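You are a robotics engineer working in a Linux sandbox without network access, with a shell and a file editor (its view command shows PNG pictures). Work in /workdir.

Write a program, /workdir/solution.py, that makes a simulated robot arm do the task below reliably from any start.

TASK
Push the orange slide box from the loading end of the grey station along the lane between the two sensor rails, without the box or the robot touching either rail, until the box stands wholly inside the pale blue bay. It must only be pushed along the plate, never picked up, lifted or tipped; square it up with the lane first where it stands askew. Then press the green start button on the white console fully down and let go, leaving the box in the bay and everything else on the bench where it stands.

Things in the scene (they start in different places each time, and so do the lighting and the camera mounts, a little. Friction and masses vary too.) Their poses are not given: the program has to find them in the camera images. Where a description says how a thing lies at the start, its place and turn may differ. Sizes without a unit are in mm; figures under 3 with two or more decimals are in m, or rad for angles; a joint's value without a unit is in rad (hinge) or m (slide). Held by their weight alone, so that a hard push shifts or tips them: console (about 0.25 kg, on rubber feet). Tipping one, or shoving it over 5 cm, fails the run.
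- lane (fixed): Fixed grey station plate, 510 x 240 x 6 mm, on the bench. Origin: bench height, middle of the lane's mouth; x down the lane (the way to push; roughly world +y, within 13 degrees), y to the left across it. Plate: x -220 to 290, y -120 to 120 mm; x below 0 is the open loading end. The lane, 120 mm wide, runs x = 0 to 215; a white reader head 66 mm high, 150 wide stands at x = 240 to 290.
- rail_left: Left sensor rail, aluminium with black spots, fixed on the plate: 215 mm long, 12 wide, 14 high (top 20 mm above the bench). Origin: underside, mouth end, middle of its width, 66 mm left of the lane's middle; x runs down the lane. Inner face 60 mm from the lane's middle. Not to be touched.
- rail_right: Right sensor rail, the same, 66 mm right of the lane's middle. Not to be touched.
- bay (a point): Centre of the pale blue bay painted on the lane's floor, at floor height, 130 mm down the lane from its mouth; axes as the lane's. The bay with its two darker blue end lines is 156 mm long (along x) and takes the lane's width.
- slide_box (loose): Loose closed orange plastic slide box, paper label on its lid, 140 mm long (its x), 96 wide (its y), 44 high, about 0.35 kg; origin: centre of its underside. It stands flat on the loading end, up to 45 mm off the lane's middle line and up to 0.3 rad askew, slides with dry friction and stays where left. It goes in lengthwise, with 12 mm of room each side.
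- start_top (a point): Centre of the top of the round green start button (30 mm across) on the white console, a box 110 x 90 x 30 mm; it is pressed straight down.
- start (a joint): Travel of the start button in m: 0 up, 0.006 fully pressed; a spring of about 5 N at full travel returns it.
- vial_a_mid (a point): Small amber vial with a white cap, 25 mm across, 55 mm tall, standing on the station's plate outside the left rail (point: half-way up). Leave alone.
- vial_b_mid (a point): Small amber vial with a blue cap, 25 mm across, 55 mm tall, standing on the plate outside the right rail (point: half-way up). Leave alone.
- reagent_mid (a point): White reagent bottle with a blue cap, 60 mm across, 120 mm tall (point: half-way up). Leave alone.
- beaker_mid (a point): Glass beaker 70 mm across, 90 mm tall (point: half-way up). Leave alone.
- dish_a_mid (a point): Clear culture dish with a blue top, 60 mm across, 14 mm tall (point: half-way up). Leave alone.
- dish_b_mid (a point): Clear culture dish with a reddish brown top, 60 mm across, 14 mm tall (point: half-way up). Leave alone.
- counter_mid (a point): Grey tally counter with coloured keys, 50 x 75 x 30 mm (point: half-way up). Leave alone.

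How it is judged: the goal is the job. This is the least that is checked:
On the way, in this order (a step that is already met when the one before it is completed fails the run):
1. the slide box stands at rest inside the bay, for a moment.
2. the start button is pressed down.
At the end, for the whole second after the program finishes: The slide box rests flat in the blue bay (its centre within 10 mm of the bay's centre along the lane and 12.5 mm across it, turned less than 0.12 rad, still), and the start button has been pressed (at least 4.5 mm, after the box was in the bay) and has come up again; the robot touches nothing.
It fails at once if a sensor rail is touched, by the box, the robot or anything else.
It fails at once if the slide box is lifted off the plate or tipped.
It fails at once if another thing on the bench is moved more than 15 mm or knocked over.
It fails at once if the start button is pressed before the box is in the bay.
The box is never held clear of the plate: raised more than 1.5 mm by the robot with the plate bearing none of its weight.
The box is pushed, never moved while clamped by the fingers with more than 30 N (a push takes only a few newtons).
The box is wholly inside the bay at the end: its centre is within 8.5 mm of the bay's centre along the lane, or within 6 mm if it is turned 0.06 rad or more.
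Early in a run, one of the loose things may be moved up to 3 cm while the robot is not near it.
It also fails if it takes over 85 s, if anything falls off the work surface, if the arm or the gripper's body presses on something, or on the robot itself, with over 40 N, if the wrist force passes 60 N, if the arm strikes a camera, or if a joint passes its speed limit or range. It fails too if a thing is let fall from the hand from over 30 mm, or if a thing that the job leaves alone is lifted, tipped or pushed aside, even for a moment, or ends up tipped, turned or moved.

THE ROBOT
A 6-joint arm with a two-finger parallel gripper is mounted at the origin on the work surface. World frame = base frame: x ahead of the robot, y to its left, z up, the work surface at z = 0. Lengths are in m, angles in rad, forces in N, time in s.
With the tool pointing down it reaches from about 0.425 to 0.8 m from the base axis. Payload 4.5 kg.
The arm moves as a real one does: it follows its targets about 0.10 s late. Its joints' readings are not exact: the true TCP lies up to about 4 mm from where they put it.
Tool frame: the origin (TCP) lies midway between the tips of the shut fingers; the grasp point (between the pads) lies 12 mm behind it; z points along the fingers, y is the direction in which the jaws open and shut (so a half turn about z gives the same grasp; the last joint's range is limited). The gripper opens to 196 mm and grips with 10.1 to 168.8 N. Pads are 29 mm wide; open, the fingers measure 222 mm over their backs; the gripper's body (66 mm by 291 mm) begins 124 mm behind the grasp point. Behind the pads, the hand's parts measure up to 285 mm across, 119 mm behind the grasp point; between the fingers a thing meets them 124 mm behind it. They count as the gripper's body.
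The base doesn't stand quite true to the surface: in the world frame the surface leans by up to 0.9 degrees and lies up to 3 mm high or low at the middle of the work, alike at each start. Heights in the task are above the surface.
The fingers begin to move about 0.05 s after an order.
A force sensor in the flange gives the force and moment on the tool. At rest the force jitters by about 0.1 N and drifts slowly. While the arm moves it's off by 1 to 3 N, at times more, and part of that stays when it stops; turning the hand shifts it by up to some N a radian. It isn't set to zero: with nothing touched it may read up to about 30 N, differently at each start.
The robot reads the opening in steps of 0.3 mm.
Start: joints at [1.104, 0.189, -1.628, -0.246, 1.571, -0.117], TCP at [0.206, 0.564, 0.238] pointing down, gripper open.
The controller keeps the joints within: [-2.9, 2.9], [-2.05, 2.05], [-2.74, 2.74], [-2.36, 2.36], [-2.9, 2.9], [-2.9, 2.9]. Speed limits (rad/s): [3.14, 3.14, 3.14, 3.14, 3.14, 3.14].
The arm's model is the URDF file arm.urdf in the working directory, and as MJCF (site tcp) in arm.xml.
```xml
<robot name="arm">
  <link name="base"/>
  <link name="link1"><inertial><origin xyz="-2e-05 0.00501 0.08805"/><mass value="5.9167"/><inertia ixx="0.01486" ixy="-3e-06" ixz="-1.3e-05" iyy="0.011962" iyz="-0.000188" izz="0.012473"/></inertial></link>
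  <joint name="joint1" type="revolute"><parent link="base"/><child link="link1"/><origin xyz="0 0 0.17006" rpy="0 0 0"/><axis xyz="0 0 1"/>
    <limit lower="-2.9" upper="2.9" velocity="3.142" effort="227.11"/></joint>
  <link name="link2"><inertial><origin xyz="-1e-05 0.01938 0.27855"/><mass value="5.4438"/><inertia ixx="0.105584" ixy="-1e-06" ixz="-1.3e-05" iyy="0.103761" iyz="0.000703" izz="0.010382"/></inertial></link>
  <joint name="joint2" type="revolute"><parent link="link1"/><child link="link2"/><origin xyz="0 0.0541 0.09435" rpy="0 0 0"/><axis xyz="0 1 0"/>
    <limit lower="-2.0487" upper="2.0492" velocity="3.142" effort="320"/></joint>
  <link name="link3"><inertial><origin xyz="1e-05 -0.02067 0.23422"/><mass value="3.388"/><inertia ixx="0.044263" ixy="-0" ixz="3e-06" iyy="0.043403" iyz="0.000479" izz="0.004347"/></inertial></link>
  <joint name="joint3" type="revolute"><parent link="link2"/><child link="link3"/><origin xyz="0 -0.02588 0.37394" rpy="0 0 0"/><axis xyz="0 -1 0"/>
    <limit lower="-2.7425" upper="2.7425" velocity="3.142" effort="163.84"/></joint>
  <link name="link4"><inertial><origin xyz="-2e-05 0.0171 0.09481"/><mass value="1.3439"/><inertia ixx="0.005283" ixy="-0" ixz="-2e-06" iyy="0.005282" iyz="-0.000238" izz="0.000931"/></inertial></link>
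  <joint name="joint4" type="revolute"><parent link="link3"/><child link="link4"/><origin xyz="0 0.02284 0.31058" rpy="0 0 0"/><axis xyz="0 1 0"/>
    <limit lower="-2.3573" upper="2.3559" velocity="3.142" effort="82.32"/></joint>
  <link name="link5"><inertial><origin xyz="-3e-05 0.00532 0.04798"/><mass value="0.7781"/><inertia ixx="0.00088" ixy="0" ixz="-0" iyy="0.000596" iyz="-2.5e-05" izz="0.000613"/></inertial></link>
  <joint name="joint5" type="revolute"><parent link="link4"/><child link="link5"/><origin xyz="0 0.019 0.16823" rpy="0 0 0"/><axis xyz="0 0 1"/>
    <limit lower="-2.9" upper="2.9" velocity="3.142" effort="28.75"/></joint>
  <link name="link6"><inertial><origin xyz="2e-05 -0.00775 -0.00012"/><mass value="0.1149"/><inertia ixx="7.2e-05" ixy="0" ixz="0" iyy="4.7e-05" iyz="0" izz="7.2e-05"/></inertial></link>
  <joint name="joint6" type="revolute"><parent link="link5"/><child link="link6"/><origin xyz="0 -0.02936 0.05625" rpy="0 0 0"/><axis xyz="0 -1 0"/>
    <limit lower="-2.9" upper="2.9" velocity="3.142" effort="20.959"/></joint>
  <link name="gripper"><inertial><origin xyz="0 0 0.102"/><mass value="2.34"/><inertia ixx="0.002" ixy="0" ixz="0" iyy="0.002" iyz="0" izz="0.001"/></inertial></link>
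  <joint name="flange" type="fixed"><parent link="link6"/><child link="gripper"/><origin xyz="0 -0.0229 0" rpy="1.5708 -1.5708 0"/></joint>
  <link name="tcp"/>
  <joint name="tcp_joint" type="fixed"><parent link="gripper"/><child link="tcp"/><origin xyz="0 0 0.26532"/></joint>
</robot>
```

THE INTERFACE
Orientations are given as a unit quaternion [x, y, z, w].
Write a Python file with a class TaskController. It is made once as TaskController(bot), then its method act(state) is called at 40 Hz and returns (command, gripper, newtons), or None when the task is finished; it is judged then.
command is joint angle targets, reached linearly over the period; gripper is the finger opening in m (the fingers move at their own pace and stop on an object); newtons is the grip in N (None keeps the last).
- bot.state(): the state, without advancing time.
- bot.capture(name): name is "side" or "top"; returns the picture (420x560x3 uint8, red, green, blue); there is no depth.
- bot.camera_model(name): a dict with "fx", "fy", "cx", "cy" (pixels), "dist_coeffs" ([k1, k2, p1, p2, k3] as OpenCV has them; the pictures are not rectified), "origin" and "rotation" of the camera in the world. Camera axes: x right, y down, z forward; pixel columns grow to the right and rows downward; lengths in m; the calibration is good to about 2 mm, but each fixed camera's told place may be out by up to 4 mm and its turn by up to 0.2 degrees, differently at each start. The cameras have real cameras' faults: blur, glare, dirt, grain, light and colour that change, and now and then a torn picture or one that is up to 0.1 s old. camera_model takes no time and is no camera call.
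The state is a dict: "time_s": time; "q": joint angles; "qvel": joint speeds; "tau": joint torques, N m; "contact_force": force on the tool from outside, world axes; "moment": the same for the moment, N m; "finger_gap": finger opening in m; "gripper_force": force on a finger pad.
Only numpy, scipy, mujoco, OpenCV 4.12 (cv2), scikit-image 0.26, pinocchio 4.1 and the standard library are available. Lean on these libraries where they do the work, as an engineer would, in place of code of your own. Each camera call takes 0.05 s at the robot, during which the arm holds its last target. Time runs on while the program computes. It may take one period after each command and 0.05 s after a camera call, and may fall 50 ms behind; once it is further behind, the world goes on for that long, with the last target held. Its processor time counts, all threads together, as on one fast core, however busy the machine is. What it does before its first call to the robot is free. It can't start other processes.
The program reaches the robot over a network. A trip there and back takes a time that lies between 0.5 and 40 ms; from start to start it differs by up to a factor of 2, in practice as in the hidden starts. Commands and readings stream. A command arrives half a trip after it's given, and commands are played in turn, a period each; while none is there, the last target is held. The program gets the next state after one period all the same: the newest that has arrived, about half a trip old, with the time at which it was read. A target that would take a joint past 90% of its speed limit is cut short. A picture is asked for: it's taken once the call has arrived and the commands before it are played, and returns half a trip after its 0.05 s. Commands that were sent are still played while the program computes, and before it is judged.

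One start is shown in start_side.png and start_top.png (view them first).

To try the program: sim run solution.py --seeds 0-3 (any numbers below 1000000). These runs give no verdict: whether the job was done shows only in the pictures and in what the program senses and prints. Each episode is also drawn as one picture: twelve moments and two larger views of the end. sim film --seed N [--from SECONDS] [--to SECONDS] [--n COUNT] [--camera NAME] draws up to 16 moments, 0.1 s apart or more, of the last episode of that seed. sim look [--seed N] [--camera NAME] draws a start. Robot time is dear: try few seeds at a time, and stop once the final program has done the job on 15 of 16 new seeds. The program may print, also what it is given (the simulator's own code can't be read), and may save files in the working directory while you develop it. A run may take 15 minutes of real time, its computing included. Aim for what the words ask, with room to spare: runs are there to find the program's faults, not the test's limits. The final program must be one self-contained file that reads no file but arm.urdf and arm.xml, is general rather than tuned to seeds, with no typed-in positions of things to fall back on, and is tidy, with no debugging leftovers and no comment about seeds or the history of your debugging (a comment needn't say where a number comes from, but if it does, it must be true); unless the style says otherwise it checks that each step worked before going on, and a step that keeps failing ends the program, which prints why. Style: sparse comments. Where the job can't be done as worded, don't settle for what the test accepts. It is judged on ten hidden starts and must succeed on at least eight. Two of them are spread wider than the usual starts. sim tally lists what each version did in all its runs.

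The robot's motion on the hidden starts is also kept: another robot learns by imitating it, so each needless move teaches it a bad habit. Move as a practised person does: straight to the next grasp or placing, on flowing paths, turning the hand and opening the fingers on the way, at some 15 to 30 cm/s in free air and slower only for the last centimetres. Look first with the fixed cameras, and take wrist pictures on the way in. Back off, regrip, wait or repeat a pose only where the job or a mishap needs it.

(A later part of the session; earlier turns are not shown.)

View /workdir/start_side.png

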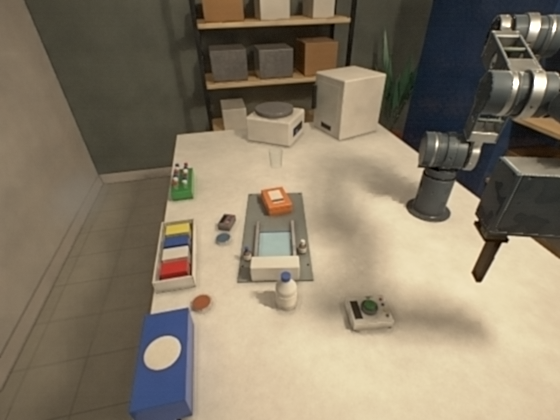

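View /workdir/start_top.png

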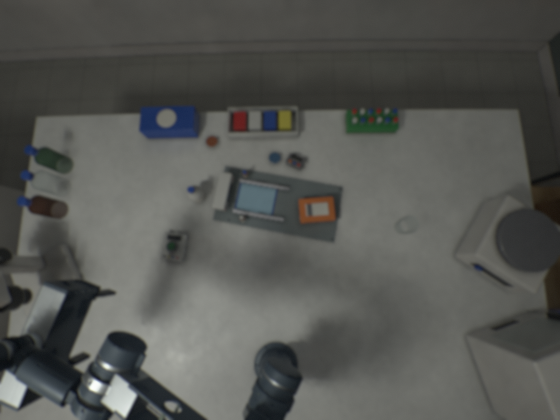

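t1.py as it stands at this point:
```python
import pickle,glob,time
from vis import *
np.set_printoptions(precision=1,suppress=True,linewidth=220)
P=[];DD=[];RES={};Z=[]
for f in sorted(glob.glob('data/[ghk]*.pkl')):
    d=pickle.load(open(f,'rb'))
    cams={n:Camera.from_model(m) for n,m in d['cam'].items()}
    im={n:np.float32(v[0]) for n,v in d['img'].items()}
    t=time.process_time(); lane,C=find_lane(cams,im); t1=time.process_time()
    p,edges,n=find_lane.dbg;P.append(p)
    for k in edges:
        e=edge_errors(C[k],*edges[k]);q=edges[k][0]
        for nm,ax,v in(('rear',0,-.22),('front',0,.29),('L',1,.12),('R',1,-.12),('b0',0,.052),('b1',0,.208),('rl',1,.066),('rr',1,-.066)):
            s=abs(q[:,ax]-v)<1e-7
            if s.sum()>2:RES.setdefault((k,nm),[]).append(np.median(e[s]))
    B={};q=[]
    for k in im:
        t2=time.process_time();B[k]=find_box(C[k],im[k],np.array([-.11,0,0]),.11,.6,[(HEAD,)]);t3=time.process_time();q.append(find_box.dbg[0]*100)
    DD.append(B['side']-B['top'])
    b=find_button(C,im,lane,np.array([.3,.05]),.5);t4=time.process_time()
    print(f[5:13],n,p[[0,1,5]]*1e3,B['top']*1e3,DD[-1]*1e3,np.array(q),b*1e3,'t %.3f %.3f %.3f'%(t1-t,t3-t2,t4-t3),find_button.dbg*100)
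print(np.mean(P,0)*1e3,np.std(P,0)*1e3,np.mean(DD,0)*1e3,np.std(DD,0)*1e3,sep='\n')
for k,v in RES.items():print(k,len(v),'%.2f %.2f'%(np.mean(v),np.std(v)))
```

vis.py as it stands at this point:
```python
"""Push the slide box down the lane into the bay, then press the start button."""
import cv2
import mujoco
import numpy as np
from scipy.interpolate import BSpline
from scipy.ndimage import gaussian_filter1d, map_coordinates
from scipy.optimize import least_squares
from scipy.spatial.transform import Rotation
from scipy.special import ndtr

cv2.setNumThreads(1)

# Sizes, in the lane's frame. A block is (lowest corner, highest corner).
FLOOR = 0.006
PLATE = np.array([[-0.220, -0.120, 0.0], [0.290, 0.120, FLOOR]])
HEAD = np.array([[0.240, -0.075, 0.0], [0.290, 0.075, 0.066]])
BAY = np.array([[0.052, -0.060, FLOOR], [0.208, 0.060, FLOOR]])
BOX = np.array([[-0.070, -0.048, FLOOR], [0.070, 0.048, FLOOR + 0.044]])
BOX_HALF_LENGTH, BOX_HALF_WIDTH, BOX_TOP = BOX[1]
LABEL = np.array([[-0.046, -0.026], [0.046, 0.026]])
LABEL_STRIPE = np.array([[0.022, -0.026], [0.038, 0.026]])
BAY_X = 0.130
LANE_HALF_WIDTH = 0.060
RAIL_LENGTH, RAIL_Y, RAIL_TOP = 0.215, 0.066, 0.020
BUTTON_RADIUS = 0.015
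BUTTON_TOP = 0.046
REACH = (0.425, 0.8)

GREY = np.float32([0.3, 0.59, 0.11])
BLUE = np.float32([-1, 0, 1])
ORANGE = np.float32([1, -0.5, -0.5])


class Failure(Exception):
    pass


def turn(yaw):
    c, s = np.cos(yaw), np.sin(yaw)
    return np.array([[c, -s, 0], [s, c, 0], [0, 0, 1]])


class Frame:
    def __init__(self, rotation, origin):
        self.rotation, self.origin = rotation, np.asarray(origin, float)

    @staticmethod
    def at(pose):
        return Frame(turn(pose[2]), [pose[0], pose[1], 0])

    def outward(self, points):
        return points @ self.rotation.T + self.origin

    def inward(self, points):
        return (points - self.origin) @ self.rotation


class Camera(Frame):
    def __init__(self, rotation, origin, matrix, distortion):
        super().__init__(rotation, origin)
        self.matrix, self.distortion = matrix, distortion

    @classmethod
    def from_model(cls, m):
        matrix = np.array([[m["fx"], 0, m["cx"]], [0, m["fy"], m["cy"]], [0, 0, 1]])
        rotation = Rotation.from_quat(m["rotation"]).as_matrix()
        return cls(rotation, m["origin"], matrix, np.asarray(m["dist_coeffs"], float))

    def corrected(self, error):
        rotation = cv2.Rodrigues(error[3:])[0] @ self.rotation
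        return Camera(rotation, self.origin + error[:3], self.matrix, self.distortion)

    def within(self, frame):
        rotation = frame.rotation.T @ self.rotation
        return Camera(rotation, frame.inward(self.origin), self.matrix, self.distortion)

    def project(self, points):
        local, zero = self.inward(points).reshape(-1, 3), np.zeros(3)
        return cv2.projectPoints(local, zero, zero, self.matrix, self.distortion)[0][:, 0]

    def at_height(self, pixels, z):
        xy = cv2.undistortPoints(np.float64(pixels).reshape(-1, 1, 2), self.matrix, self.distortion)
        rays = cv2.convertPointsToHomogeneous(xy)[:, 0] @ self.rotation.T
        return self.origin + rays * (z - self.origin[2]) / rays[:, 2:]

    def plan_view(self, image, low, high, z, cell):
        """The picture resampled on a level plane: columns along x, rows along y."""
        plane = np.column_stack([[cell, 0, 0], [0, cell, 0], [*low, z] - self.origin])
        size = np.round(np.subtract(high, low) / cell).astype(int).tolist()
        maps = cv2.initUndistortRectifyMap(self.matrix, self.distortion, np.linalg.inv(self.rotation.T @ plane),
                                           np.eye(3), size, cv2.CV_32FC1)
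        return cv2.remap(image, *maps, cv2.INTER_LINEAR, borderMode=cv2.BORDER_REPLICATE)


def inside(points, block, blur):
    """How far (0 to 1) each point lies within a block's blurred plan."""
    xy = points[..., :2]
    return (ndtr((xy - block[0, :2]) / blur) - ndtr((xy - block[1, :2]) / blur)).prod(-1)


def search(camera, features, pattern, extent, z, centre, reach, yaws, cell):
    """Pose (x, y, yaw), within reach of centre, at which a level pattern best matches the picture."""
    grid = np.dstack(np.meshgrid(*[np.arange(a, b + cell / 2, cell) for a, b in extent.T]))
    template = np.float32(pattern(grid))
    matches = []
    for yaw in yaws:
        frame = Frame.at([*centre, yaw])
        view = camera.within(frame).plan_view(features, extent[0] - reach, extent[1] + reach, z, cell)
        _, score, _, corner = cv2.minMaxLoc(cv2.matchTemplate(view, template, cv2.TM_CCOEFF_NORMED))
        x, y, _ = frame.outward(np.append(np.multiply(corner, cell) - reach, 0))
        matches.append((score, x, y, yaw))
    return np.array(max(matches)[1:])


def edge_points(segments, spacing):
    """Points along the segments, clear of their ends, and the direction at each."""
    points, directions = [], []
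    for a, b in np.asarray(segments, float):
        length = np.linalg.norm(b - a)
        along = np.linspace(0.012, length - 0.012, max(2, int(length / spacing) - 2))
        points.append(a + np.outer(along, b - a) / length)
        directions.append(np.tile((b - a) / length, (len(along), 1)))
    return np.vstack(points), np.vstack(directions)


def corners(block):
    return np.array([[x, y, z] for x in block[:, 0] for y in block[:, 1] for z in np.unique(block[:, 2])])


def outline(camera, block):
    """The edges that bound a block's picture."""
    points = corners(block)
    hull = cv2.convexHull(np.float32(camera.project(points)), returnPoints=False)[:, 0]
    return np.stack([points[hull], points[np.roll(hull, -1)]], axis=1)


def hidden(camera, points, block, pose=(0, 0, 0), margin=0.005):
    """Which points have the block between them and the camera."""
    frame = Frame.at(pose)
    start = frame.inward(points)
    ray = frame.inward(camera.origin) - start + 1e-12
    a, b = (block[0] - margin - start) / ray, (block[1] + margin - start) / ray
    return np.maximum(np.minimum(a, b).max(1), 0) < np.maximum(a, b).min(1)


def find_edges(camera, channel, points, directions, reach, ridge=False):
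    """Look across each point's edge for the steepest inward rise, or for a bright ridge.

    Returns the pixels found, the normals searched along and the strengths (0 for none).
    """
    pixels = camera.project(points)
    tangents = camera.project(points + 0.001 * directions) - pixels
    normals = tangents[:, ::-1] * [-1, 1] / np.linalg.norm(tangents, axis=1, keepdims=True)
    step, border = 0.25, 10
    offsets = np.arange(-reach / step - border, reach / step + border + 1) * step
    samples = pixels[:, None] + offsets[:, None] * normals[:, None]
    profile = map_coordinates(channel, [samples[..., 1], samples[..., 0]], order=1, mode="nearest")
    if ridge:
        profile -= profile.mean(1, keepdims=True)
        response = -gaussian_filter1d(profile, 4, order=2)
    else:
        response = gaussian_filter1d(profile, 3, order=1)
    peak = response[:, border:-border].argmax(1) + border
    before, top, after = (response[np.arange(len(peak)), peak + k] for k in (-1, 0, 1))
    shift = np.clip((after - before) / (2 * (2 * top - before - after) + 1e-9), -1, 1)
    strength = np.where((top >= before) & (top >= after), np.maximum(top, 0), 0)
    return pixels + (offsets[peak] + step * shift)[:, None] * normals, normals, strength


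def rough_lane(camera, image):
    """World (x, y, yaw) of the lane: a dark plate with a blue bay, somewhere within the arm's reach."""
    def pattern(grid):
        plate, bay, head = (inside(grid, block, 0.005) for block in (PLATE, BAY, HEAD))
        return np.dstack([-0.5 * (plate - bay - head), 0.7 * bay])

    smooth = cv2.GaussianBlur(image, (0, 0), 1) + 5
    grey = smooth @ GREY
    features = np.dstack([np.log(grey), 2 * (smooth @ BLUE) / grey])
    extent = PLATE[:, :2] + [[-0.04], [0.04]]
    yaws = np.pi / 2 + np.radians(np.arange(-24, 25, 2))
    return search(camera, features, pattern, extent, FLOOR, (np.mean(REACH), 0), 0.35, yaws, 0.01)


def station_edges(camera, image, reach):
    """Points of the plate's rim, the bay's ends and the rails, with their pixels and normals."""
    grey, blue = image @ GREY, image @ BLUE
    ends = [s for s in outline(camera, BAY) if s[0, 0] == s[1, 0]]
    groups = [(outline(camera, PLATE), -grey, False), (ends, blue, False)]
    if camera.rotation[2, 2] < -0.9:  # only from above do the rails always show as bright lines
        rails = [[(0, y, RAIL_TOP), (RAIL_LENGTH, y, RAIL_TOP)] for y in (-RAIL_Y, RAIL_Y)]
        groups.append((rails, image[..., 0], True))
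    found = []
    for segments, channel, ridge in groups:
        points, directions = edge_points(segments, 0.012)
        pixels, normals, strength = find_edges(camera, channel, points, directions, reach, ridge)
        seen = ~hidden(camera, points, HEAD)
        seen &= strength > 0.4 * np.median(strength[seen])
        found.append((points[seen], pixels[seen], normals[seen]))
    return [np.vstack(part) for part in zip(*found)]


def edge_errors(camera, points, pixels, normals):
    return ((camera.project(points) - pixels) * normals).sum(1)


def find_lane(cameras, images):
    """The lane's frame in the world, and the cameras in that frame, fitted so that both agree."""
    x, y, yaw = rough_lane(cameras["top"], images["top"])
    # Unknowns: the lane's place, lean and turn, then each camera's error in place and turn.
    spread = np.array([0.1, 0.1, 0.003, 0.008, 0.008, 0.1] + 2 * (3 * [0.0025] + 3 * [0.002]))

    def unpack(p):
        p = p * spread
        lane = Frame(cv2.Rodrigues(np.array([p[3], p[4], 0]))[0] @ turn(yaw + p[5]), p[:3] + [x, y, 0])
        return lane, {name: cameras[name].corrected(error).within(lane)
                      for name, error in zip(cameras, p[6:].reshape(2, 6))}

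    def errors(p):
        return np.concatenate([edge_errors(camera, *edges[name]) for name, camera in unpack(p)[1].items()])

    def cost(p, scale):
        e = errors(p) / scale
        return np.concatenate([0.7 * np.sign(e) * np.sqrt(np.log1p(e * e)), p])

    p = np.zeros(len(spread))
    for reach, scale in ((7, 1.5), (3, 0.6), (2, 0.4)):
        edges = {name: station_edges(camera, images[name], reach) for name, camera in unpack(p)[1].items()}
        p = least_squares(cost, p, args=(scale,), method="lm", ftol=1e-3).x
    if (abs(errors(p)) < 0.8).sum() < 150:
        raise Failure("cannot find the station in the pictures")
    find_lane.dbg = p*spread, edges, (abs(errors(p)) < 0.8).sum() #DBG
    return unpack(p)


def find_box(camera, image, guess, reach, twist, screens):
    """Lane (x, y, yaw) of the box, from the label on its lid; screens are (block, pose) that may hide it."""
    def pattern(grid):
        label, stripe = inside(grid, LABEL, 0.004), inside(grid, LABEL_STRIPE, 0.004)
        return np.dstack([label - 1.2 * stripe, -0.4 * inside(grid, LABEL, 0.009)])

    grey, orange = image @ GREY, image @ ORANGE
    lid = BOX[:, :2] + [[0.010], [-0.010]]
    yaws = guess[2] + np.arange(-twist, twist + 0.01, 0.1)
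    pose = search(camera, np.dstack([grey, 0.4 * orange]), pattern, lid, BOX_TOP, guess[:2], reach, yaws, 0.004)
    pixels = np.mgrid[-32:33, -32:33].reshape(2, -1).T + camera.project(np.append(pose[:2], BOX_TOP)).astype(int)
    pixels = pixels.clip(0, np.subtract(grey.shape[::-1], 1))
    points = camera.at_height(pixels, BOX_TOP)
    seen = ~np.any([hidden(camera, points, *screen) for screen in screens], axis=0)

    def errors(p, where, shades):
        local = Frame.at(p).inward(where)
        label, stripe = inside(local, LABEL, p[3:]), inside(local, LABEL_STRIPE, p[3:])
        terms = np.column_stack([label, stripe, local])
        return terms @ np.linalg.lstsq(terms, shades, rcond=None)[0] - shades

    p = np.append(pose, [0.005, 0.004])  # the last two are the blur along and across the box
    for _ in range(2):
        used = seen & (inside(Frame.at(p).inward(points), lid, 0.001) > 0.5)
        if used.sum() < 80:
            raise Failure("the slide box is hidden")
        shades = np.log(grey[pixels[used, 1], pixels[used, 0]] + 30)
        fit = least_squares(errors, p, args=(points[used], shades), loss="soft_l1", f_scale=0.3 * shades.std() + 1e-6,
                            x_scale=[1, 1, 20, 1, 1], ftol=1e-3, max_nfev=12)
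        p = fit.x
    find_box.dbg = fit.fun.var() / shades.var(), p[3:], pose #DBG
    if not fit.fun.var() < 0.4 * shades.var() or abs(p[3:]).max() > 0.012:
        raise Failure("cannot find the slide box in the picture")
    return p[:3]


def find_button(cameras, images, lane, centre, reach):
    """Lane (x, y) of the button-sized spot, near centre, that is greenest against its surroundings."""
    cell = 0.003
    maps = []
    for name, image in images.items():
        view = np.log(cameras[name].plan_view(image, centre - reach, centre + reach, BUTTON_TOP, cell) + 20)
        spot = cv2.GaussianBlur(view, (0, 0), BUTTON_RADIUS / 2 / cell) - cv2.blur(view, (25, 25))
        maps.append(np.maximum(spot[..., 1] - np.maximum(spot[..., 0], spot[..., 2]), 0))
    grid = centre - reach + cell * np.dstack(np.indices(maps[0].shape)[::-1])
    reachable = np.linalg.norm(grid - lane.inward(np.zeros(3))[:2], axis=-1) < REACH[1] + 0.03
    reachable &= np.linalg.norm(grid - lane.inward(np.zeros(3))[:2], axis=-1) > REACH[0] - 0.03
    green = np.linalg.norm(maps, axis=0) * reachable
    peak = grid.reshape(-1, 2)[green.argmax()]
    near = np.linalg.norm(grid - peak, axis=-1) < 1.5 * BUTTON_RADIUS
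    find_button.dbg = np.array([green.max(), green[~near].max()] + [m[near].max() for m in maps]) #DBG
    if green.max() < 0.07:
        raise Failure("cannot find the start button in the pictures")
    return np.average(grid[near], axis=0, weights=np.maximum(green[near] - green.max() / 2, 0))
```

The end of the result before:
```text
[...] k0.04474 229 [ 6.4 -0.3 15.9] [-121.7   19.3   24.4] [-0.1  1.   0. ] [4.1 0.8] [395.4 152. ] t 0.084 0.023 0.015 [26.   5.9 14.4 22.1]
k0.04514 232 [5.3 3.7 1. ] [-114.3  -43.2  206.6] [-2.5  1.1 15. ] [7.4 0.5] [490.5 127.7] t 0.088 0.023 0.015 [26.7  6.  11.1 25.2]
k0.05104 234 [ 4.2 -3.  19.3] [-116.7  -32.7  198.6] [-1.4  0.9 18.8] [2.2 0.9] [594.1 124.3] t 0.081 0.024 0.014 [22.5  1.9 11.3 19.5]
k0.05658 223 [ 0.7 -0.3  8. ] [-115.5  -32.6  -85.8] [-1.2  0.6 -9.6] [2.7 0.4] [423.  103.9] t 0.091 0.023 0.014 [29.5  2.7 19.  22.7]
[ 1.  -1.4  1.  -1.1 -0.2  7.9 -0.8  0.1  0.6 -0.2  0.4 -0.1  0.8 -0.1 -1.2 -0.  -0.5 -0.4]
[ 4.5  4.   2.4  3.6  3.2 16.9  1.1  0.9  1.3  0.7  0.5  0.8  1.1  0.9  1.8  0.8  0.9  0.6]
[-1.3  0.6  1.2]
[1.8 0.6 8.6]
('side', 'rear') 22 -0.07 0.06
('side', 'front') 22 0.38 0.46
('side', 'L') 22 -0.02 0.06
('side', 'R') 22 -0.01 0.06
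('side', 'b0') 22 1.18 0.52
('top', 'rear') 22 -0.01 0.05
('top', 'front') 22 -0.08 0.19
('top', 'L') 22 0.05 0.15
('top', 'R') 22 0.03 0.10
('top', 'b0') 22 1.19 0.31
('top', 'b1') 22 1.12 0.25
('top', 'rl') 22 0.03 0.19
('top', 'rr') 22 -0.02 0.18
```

```bash
cd /workdir; python3 - <<'E'
s=open('vis.py').read()
s=s.replace("BAY = np.array([[0.052, -0.060, FLOOR], [0.208, 0.060, FLOOR]])","BAY = np.array([[0.047, -0.060, FLOOR], [0.213, 0.060, FLOOR]])  # as far as its blue shows in pictures")
s=s.replace('''    reachable = np.linalg.norm(grid - lane.inward(np.zeros(3))[:2], axis=-1) < REACH[1] + 0.03
    reachable &= np.linalg.norm(grid - lane.inward(np.zeros(3))[:2], axis=-1) > REACH[0] - 0.03
    green = np.linalg.norm(maps, axis=0) * reachable
''','''    from_base = np.linalg.norm(grid - lane.inward(np.zeros(3))[:2], axis=-1)
    green = np.linalg.norm(maps, axis=0) * (from_base > REACH[0] - 0.03) * (from_base < REACH[1] + 0.03)
''').replace("green.max() < 0.07","green.max() < 0.08")
open('vis.py','w').write(s)
E
python3 t1.py | tail -17
cat > ctl.py <<'E'


def rail_clearance(poses):
    """The least distance from the box to a rail as it moves straight from each pose to the next."""
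    rim = corners(BOX)[[0, 2, 6, 4]]
    rim = np.linspace(rim, np.roll(rim, 1, axis=0), 30).reshape(-1, 3)
    steps = np.linspace(poses[:-1], poses[1:], 8).reshape(-1, 3)
    x, y, _ = np.vstack([Frame.at(pose).outward(rim) for pose in steps]).T
    return np.hypot(np.minimum(x, 0), np.maximum(LANE_HALF_WIDTH - abs(y), 0)).min()


def timed_path(controls, speed, first, last, slow_end):
    """A hand pose for each period, on a curve that rounds the corners of the control poses."""
    count = len(controls)
    degree = min(2, count - 1)
    knots = np.pad(np.linspace(0, 1, count - degree + 1), degree, "edge")
    path = BSpline(knots, np.array(controls), degree)(np.linspace(0, 1, 200))
    steps = np.diff(path, axis=0) * [1, 1, 1, 0.15, 0.5]
    lengths = np.linalg.norm(steps, axis=1) + 1e-9
    distance = np.append(0, np.cumsum(lengths))
    bend = np.linalg.norm(np.diff(steps / lengths[:, None], axis=0), axis=1) / lengths[1:]
    limit = np.concatenate([[first**2], np.minimum(speed**2, ACCELERATION / (bend + 1e-9)), [last**2]])
    if slow_end:
        ending = distance > distance[-1] - slow_end
        limit[ending] = np.minimum(limit[ending], GENTLE**2)
    gain = 2 * ACCELERATION * distance
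    rising = np.minimum.accumulate(limit - gain) + gain
    falling = np.minimum.accumulate((limit + gain)[::-1])[::-1] - gain
    speeds = np.sqrt(np.minimum(rising, falling).clip(0))
    times = np.append(0, np.cumsum(2 * lengths / (speeds[1:] + speeds[:-1])))
    ticks = np.linspace(0, times[-1], int(times[-1] / PERIOD) + 2)[1:]
    return np.column_stack([np.interp(ticks, times, column) for column in path.T])


class Arm:
    def __init__(self):
        self.model = mujoco.MjModel.from_xml_path("arm.xml")
        self.data = mujoco.MjData(self.model)

    def tool(self, q):
        self.data.qpos[:] = q
        mujoco.mj_kinematics(self.model, self.data)
        mujoco.mj_comPos(self.model, self.data)
        site = self.data.site("tcp")
        return Frame(site.xmat.reshape(3, 3).copy(), site.xpos.copy())

    def solve(self, goal, q):
        jacobian = np.zeros((6, 6))
        for _ in range(20):
            tool = self.tool(q)
            error = np.append(goal.origin - tool.origin, cv2.Rodrigues(goal.rotation @ tool.rotation.T)[0])
            if np.linalg.norm(error) < 1e-5:
                return q
            mujoco.mj_jacSite(self.model, self.data, jacobian[:3], jacobian[3:], self.model.site("tcp").id)
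            q = np.clip(q + np.linalg.lstsq(jacobian, error, rcond=1e-3)[0], *self.model.jnt_range.T)
        raise Failure("the next pose is out of the arm's reach")


class TaskController:
    """Hand poses are (x, y, z, yaw, finger gap) in the lane's frame, with the fingers pointing down."""

    def __init__(self, bot):
        self.arm = Arm()
        self.bot = bot
        self.job = self.run()
        self.log, self.pics, self.phase = [], [], "" #DBG

    def act(self, state):
        self.state = state
        try:
            r = next(self.job, None); self.record(r); return r #DBG
            return next(self.job, None)
        except Failure as failure:
            print(f"Stopped: {failure}")
            self.record(None) #DBG
            return None

    def record(self, r): #DBG
        import pickle #DBG
        s = self.state #DBG
        self.log.append([s["time_s"], *self.hand, *self.measured(), *self.force(), s["gripper_force"], *s["q"]]) #DBG
        if r is None: #DBG
            im = self.pictures("side", "top"); k = "%.5f" % abs(self.bot.camera_model("top")["origin"][1]) #DBG
            pickle.dump(dict(log=np.array(self.log), pics=self.pics, cam={n: self.bot.camera_model(n) for n in im}), open("data/r%s.pkl" % k, "wb")) #DBG
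            for n in im: #DBG
                try: self.say(k + " END " + n, find_box(self.cameras[n], im[n], self.box, .04, .2, [(HEAD,)]), find_box.dbg[0]) #DBG
                except Failure as f: print(k, n, f) #DBG
    def say(self, what, *v): #DBG
        print("%.2f" % self.state["time_s"], what, *[np.round(np.array(a) * 1e3, 1).tolist() for a in v]) #DBG
    def run(self):
        self.attempt(self.survey)
        self.q = self.state["q"]
        self.hand = self.measured()
        yield from self.reach_box()
        yield from self.bring_to_mouth()
        yield from self.push_into_bay()
        yield from self.press_button()

    def force(self):
        return self.state["contact_force"] @ self.lane.rotation

    def measured(self):
        tool = self.arm.tool(self.state["q"])
        ahead = tool.rotation[:, 0] @ self.lane.rotation
        return np.array([*self.lane.inward(tool.origin), np.arctan2(ahead[1], ahead[0]), self.state["finger_gap"]])

    def command(self, hand):
        self.hand = hand
        x, y, _ = self.lane.rotation @ turn(hand[3])[:, 0]
        self.q = self.arm.solve(Frame(turn(np.arctan2(y, x)) * [1, -1, -1], self.lane.outward(hand[:3])), self.q)
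        return self.q, min(hand[4], WIDEST_GAP), WEAKEST_GRIP

    def move(self, controls, speed, first=0, last=0, slow_end=0, limit=20):
        unloaded = self.force()
        for hand in timed_path([self.hand, *controls], speed, first, last, slow_end):
            if np.linalg.norm(self.force() - unloaded) > limit:
                yield self.command(self.measured())
                raise Blocked("the hand met something in its way")
            yield self.command(hand)

    def settle(self):
        for _ in range(6):
            yield self.command(self.hand)

    @staticmethod
    def attempt(look, *args):
        for _ in range(3):
            try:
                return look(*args)
            except Failure:
                import sys; print("RETRY", sys.exc_info()[1], find_box.dbg) #DBG
                continue
        return look(*args)

    def pictures(self, *names):
        im = {name: self.bot.capture(name) for name in names}; self.pics.append((self.state["time_s"], im)) #DBG
        return {n: np.float32(v) for n, v in im.items()} #DBG
        return {name: np.float32(self.bot.capture(name)) for name in names}

    def survey(self):
        images = self.pictures("side", "top")
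        cameras = {name: Camera.from_model(self.bot.camera_model(name)) for name in images}
        self.lane, self.cameras = find_lane(cameras, images)
        self.box = find_box(self.cameras["top"], images["top"], np.array([PLATE[0, 0] / 2, 0, 0]), 0.11, 0.6, [])
        self.button = find_button(self.cameras, images, self.lane, np.array([PLATE[1, 0], 0]), 0.55)
        self.say("survey", self.lane.origin, self.lane.rotation[2, :2], self.box, self.button) #DBG

    def see_box(self, expected):
        hand = self.measured()
        fingers = [(FINGER + [0, side * (hand[4] / 2 + FINGER[1, 1]), hand[2]], hand[[0, 1, 3]]) for side in (-1, 1)]
        image = self.pictures("side")["side"]
        self.box = find_box(self.cameras["side"], image, np.array(expected), 0.06, 0.3, [(HEAD,), *fingers])
        self.say("box", self.box, "hand" and self.hand, find_box.dbg[0]) #DBG

    def see_button(self):
        self.button = find_button(self.cameras, self.pictures("side", "top"), self.lane, self.button, 0.09)
        self.say("button", self.button, find_button.dbg) #DBG

    def astride(self, z):
        x, y, yaw = self.box
        return np.array([x - self.offset[0], y - self.offset[1], z, yaw, ASTRIDE_GAP])

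    def behind(self, x, y):
        """The hand pose that pushes the box's centre to (x, y)."""
        return np.array([x - PUSH_DISTANCE - self.offset[0], y - self.offset[1], PUSH_Z, 0, PUSH_GAP])

    def reach_box(self):
        self.offset = np.zeros(2)  # where the cameras see the hand, less where the joints put it
        hover = self.astride(HOVER_Z)
        middle = (self.hand + hover) / 2
        base = self.lane.inward(np.zeros(3))[:2]
        outward = middle[:2] - base
        middle[:2] = base + outward * max(1, (REACH[0] + 0.05) / np.linalg.norm(outward))
        middle[2] = (self.hand[2] + TRAVEL_Z) / 2
        yield from self.move([middle, self.astride(TRAVEL_Z), hover], FAST, last=GENTLE)
        speed = GENTLE
        for _ in range(3):
            self.attempt(self.see_box, self.box)
            try:
                yield from self.move([self.astride(HOVER_Z - 0.012), self.astride(BOX_TOP + 0.012),
                                      self.astride(PUSH_Z)], STEADY, first=speed, limit=8)
                return
            except Blocked:
                speed = 0
                yield from self.move([self.astride(HOVER_Z)], STEADY)
        raise Failure("cannot get the fingers down beside the slide box")

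    def square_up(self):
        """Nudge the box onto the lane's line between fingers that stay wider than it."""
        for _ in range(4):
            x, y, yaw = self.box
            goal = np.array([x, 0, 0])
            ways = [(self.box + goal) / 2, np.array([x, y, 0]), np.array([x, 0, yaw])]
            via = max(ways, key=lambda way: min(rail_clearance([self.box, way, goal]), 2 * LEAST_CLEARANCE))
            controls = [[*(pose[:2] - self.offset), PUSH_Z, pose[2], GUIDE_GAP] for pose in (via, goal)]
            yield from self.move(controls, GENTLE)
            yield from self.settle()
            self.attempt(self.see_box, goal)
            self.offset[1] = self.box[1] - self.hand[1]
            if abs(self.box[1]) + BOX_HALF_LENGTH * abs(self.box[2]) < 0.007:
                return
        raise Failure("cannot square the slide box with the lane")

    def bring_to_mouth(self):
        for _ in range(3):
            yield from self.square_up()
            x, y, yaw = self.box
            tail_y = y - BOX_HALF_LENGTH * yaw
            ready = self.behind(x - 0.016, tail_y)
            beside = [[along, *self.hand[1:4], GUIDE_GAP + 0.012] for along in self.hand[0] - [0.002, 0.010]]
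            beside += [[along, *beside[0][1:]] for along in ready[0] + [0.016, 0]]
            yield from self.move([*beside, ready], BRISK)
            while self.state["finger_gap"] > PUSH_GAP + 0.015:
                yield self.command(self.hand)
            mouth = max(-BOX_HALF_LENGTH - 0.005, x + 0.015)
            yield from self.move([self.behind(x - 0.004, tail_y), self.behind(x + 0.004, tail_y), self.behind(mouth, 0)], GENTLE)
            yield from self.settle()
            self.attempt(self.see_box, [mouth, 0, 0])
            self.offset = self.box[:2] - self.hand[:2] - [PUSH_DISTANCE, 0]
            if rail_clearance([self.box, self.box + [0.05, 0, 0]]) > LEAST_CLEARANCE:
                return
            raise Failure("not lined up")

    def push_into_bay(self):
        yield from self.move([self.behind(self.box[0] + 0.03, 0), self.behind(self.box[0] + 0.05, 0), self.behind(BAY_X, 0)], STEADY, slow_end=0.02)
        yield from self.settle()
        self.attempt(self.see_box, [BAY_X, 0, 0])

    def press_button(self):
        self.attempt(self.see_button)
        x, y = self.button - self.offset / 2
        clear = self.hand - [0.012, 0, -0.004, 0, 0]
        yield from self.move([clear, [*clear[:2], TRAVEL_Z - 0.07, 0, PUSH_GAP], [*clear[:2], TRAVEL_Z, 0, PUSH_GAP],
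                              [x, y, TRAVEL_Z + 0.02, 0, 0], [x, y, TRAVEL_Z - 0.03, 0, 0], [x, y, BUTTON_TOP + 0.015, 0, 0]], FAST, last=PRESSING)
        for _ in range(8):
            yield self.command(self.hand - [0, 0, PRESSING * PERIOD, 0, 0])
        f0 = self.force()[2]
        while self.force()[2] - f0 < 8 and self.hand[2] > 0.025:
            yield self.command(self.hand - [0, 0, PRESSING * PERIOD * (1 if self.force()[2] - f0 < 1.5 else .5), 0, 0])
        self.say("pressed", self.measured())
        yield from self.move([[x, y, BUTTON_TOP + 0.04, 0, 0]], BRISK)
        yield from self.settle()
E
python3 - <<'E'
s=open('/workdir/vis.py').read()
s=s.replace("REACH = (0.425, 0.8)\n","""
PERIOD = 0.025
REACH = (0.425, 0.8)
FINGER = np.array([[-0.0145, -0.010, 0.0], [0.0145, 0.010, 0.130]])
WIDEST_GAP, WEAKEST_GRIP = 0.196, 10.1
ASTRIDE_GAP = 2 * BOX_HALF_WIDTH + 0.030
GUIDE_GAP = 2 * BOX_HALF_WIDTH + 0.0015
PUSH_GAP = 0.062
PUSH_DISTANCE = BOX_HALF_LENGTH + FINGER[1, 0]
PUSH_Z, HOVER_Z, TRAVEL_Z = 0.026, 0.090, 0.160
FAST, BRISK, STEADY, GENTLE, PRESSING = 0.30, 0.16, 0.10, 0.06, 0.015
ACCELERATION = 0.6
LEAST_CLEARANCE = 0.005
""").replace("    pass\n","    pass\n\n\nclass Blocked(Failure):\n    pass\n",1).replace("for screen in screens], axis=0)","for screen in screens], axis=0)")
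open('/workdir/dev.py','w').write(s+open('/workdir/ctl.py').read().replace("self.hand[0] - [0.002, 0.010]","self.hand[0] - np.array([0.002, 0.010])").replace("ready[0] + [0.016, 0]","ready[0] + np.array([0.016, 0])"))
E
sim run dev.py --seeds 0-1
```

```text
k0.04514 254 [5.5 2.6 1. ] [-113.6  -43.3  206.9] [-2.3  1.2 14.7] [7.6 0.5] [491.8 127.8] t 0.092 0.026 0.015 [26.6  5.4 11.1 25.1]
k0.05104 250 [ 4.3 -2.8 19.4] [-116.9  -32.7  198.5] [-1.9  0.9 18.8] [2.2 0.9] [594.  124.3] t 0.093 0.024 0.014 [22.5  1.9 11.3 19.5]
k0.05658 242 [ 0.7 -0.5  8. ] [-115.3  -32.7  -85.8] [-1.2  0.6 -9.6] [2.8 0.4] [423.3 103.8] t 0.096 0.025 0.015 [29.5  3.  19.  22.7]
[ 1.2 -1.   0.8 -2.7 -0.5  9.6 -0.8 -0.1  0.4 -0.2  0.4 -0.2  0.8  0.1 -0.9  0.2 -0.4 -0.2]
[ 4.5  3.7  2.2  3.1  3.  17.6  1.1  1.   1.4  0.7  0.5  0.7  1.1  1.   1.7  0.9  0.9  0.5]
[-1.7  0.5  1.4]
[1.2 0.6 8.5]
('side', 'rear') 22 -0.05 0.05
('side', 'front') 22 0.18 0.33
('side', 'L') 22 -0.02 0.06
('side', 'R') 22 -0.00 0.06
('top', 'rear') 22 0.01 0.07
('top', 'front') 22 -0.02 0.19
('top', 'L') 22 0.07 0.15
('top', 'R') 22 0.04 0.11
('top', 'rl') 22 0.03 0.19
('top', 'rr') 22 -0.03 0.18
seed 0: ran (18.13 s, 0.14 s of it while the program computed)
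  peaks (forces smoothed over 0.04 s; joint_speed as a share of its limit): {'wrist_N': 12.43, 'joint_speed': 0.28}
  printed:
    0.00 survey [508.9, -68.3, 3.8] [-5.0, -3.6] [-108.4, 36.6, 138.4] [518.8, 146.0]
    3.48 box [-110.7, 37.2, 139.4] [-108.4, 36.6, 90.0, 138.4, 126.0] 21.1
    5.35 box [-110.4, 3.4, 37.9] [-110.7, 0.0, 26.0, 0.0, 97.5] 73.7
    7.82 box [-70.9, 2.5, 13.0] [-159.5, -3.4, 26.0, 0.0, 62.0] 12.1
    10.33 box [129.3, 1.0, 9.8] [41.4, -6.0, 26.0, 0.0, 62.0] 14.1
    10.33 button [518.8, 146.2] [278.70001220703125, 24.600000381469727, 204.0, 189.89999389648438]
    15.91 pressed [516.8, 143.1, 40.6, 0.0, 0.5]
    16.63 0.04513 END side [129.5, 1.1, 11.3] 15.4
    16.63 0.04513 END top [130.5, 0.8, -5.2] 69.8
seed 1: ran (17.62 s, 0.13 s of it while the program computed)
  peaks (forces smoothed over 0.04 s; joint_speed as a share of its limit): {'wrist_N': 11.0, 'joint_speed': 0.31}
  printed:
    0.00 survey [490.8, -73.9, -0.6] [-3.9, -2.2] [-121.6, -7.1, -54.7] [481.2, -134.6]
    3.62 box [-123.5, -5.6, -35.9] [-121.6, -7.1, 90.0, -54.7, 126.0] 45.8
    5.00 box [-124.2, 0.6, 7.4] [-123.5, 0.0, 26.0, 0.0, 97.5] 51.0
    7.69 box [-71.3, 3.6, 1.9] [-159.5, -0.6, 26.0, 0.0, 62.0] 41.3
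    10.22 box [130.1, 0.2, 3.2] [41.8, -4.2, 26.0, 0.0, 62.0] 19.4
    10.22 button [481.6, -134.4] [272.0, 14.600000381469727, 170.3000030517578, 212.10000610351562]
    15.43 pressed [480.0, -136.8, 43.8, 0.1, 0.5]
    0.02533 side cannot find the slide box in the picture
    16.13 0.02533 END top [131.2, -0.3, 1.0] 7.8
seed 0 drawn, picture: /workdir/pics/film_24_0.png
seed 1 drawn, picture: /workdir/pics/film_24_1.png
2 run
```

View /workdir/pics/film_24_0.png

```bash
cd /workdir; cat > pl.py <<'E'
import pickle,sys,numpy as np,cv2
rows=[]
def plot(t,Y,names,W=950,H=230):
    im=np.full((H,W,3),255,np.uint8);lo,hi=Y.min(),Y.max()
    for s in np.arange(np.ceil(t[0]),t[-1]):
        x=int((s-t[0])/(t[-1]-t[0])*W);cv2.line(im,(x,0),(x,H),(220,)*3);cv2.putText(im,'%d'%s,(x,H-3),0,.35,(0,0,0))
    y0=int(H-8-(0-lo)/(hi-lo)*(H-16));cv2.line(im,(0,y0),(W,y0),(200,)*3)
    for y,c in zip(Y.T,[(0,0,255),(0,160,0),(255,0,0),(0,0,0)]):
        cv2.polylines(im,[np.int32(np.c_[(t-t[0])/(t[-1]-t[0])*W,H-8-(y-lo)/(hi-lo)*(H-16)])],False,c,1,cv2.LINE_AA)
    cv2.putText(im,'%s %.1f..%.1f'%(names,lo,hi),(3,14),0,.5,(0,0,0));return im
for k in sys.argv[1:]:
    L=pickle.load(open('data/r%s.pkl'%k,'rb'))['log'];t=L[:,0]
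    v=np.linalg.norm(np.gradient(L[:,6:9],axis=0),axis=1)/np.maximum(np.gradient(t),1e-3)
    rows.append(np.vstack([plot(t,np.c_[v*1e3,L[:,8]*1e3,L[:,10]*1e3,L[:,5]*1e3],'speed,z,gap,gapcmd'),plot(t,np.c_[L[:,11:14]-L[0,11:14],L[:,14]],'F xyz grip'),plot(t,(L[:,6:9]-L[:,1:4]).clip(-.004,.004)*1e3,'track err')]))
cv2.imwrite('z.png',np.hstack(rows))
E
python3 pl.py 0.04513 0.02533; python3 - <<'E'
import pickle,numpy as np
np.set_printoptions(precision=2,suppress=True,linewidth=200)
for k in('0.04513','0.02533'):
    L=pickle.load(open('/workdir/data/r%s.pkl'%k,'rb'))['log'][-90:-10:2]
    print(np.c_[L[:,0],L[:,3]*1e3,L[:,8]*1e3,L[:,11:14]-L[0,11:14]])
E
```

View /workdir/z.png

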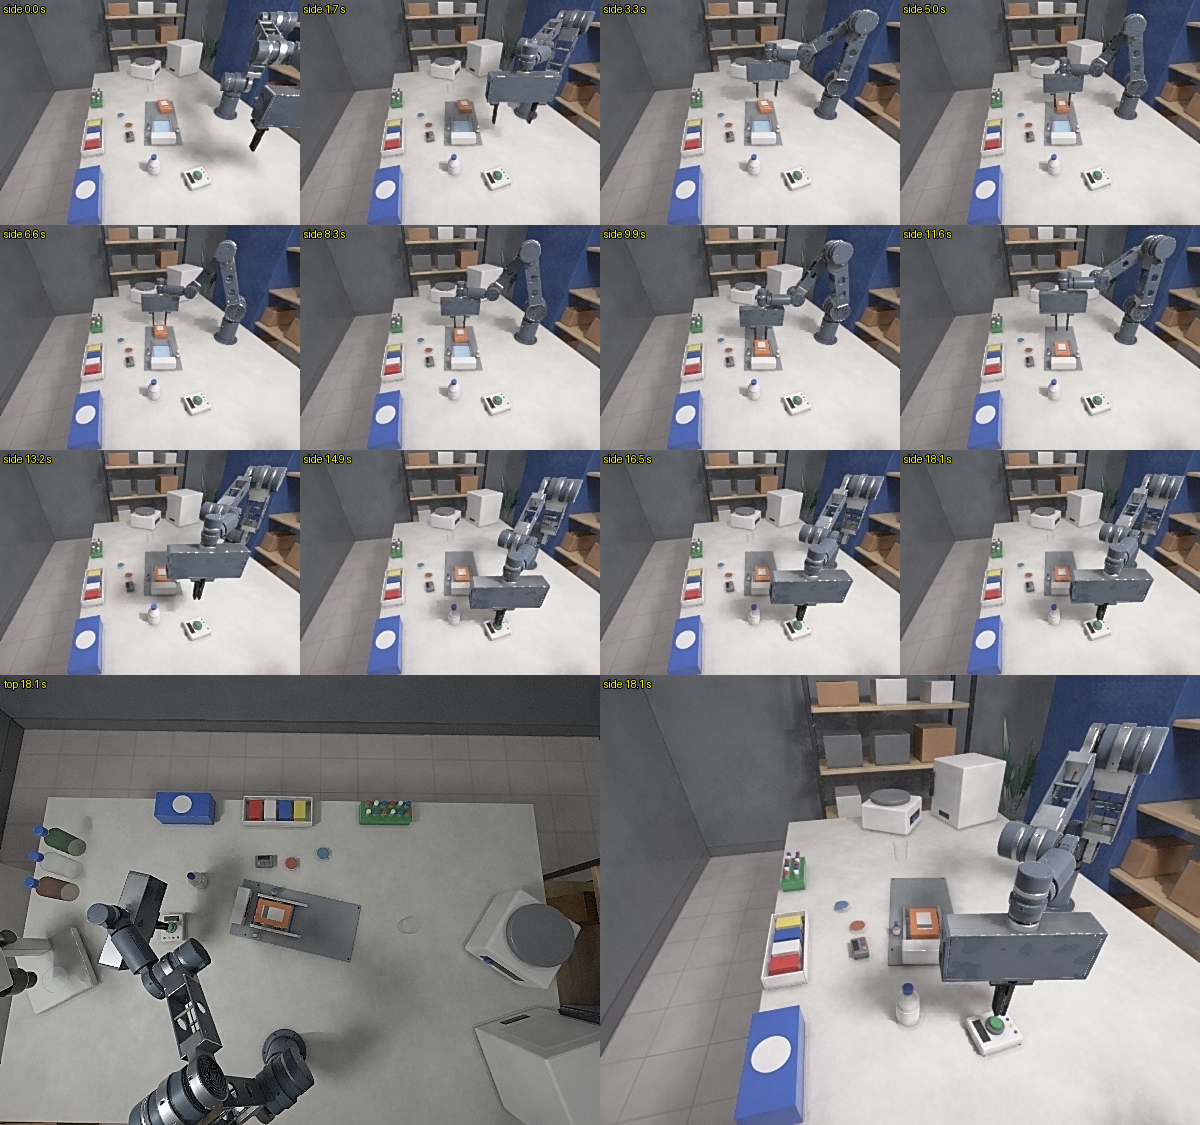

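```text
[[14.41 56.5  59.45  0.    0.    0.  ]
 [14.46 55.75 58.7  -0.26 -0.07 -0.29]
 [14.51 55.   57.87  0.25  0.16  0.37]
 [14.56 54.25 57.04 -0.31  0.26 -0.15]
 [14.61 53.5  56.19 -0.17  0.   -0.21]
 [14.66 52.75 55.38  0.1   0.37 -0.64]
 [14.71 52.   54.57  0.19  0.2  -0.44]
 [14.76 51.25 53.77  0.09  0.06 -0.56]
 [14.81 50.5  52.97  0.44 -0.19  0.11]
 [14.86 49.75 52.22 -0.13  0.29 -0.26]
 [14.91 49.   51.44 -0.09  0.21 -0.44]
 [14.96 48.25 50.69  0.41  0.3  -0.15]
 [15.01 47.5  49.94  0.11  0.54 -0.13]
 [15.06 46.75 49.16  0.39  0.39 -0.09]
 [15.11 46.   48.39  0.22  0.28 -0.09]
 [15.16 45.25 47.64 -0.05  0.62 -0.33]
 [15.21 44.5  46.9  -0.22  0.32  0.01]
 [15.26 44.12 46.22 -1.24  1.12  1.67]
 [15.31 43.75 45.49 -1.34  0.94  1.73]
 [15.36 43.37 44.88 -1.49  0.81  1.79]
 [15.41 43.   44.37 -1.81  1.15  2.5 ]
 [15.46 42.62 43.98 -1.51  1.25  2.88]
 [15.51 42.25 43.59 -2.14  1.61  2.75]
 [15.56 41.87 43.22 -2.6   1.64  3.16]
 [15.61 41.5  42.82 -2.25  1.61  3.26]
 [15.66 41.12 42.44 -2.03  1.    2.99]
 [15.71 40.75 42.07 -1.72  1.11  4.09]
 [15.76 40.37 41.72 -1.95  0.99  4.06]
 [15.81 40.   41.3  -2.7   1.66  4.11]
 [15.86 39.62 40.96 -2.45  2.2   4.36]
 [15.91 39.64 40.63 -4.04  3.86  8.77]
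 [15.96 41.03 40.61 -3.85  3.77  9.74]
 [16.01 43.85 40.6  -4.38  4.36 11.38]
 [16.06 48.08 40.61 -3.88  3.51 10.66]
 [16.11 53.72 41.01  3.12 -1.42  2.4 ]
 [16.16 60.78 42.97  2.72 -1.53  1.06]
 [16.21 68.36 46.36  1.06 -0.69 -0.96]
 [16.26 74.71 51.02 -0.2   0.36 -3.04]
 [16.31 79.65 57.34 -0.92  0.47 -1.82]
 [16.36 83.18 64.57 -0.14 -0.44 -0.89]]
[[13.91 59.88 64.95  0.    0.    0.  ]
 [13.96 59.12 62.62  0.76  0.14  0.67]
 [14.01 58.37 61.28  0.12 -0.4   0.92]
 [14.06 57.62 60.47  0.52 -0.38  1.31]
 [14.11 56.87 59.75  0.16 -0.2   1.8 ]
 [14.16 56.12 58.97  0.65 -0.3   1.98]
 [14.21 55.37 58.16  0.48 -0.37  1.8 ]
 [14.26 54.62 57.35  0.05 -0.02  1.78]
 [14.31 53.87 56.5   0.41 -0.09  1.59]
 [14.36 53.12 55.66  0.43  0.46  1.54]
 [14.41 52.37 54.85  0.71  0.18  1.29]
 [14.46 51.62 54.03  0.78  0.16  0.78]
 [14.51 50.87 53.25  0.84 -0.26  1.05]
 [14.56 50.12 52.46  0.89 -0.2   1.31]
 [14.61 49.37 51.71  0.68 -0.22  1.47]
 [14.66 48.62 50.93  0.58 -0.13  1.26]
 [14.71 47.87 50.16  0.5  -0.38  1.51]
 [14.76 47.31 49.49  0.28  0.89  3.12]
 [14.81 46.94 48.76 -0.44  1.08  3.18]
 [14.86 46.56 48.08 -0.03  1.21  3.73]
 [14.91 46.19 47.55  0.    1.92  4.25]
 [14.96 45.81 47.14 -0.21  1.67  4.17]
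 [15.01 45.44 46.79 -0.79  1.73  4.71]
 [15.06 45.06 46.44 -0.38  1.42  4.61]
 [15.11 44.69 46.08 -1.16  1.89  5.08]
 [15.16 44.31 45.71 -0.63  1.91  5.4 ]
 [15.21 43.94 45.29 -0.85  2.09  5.28]
 [15.26 43.56 44.94 -0.58  1.63  5.1 ]
 [15.31 43.19 44.56 -0.05  2.05  5.45]
 [15.36 42.81 44.14 -0.28  2.04  5.96]
 [15.41 42.44 43.79 -0.84  3.25  8.87]
 [15.46 43.16 43.8  -1.14  3.21 10.42]
 [15.51 45.32 43.74 -1.11  3.93 12.41]
 [15.56 48.92 43.75 -1.2   3.7  11.54]
 [15.61 53.96 43.9   2.   -2.69  4.95]
 [15.66 60.44 45.05  1.58 -1.97  3.22]
 [15.71 68.   47.92  1.17 -1.06  1.15]
 [15.76 74.48 52.34  1.14 -0.36 -1.65]
 [15.81 79.52 58.29  0.53 -0.39 -1.1 ]
 [15.86 83.12 65.3   0.5   0.77  1.11]]
```

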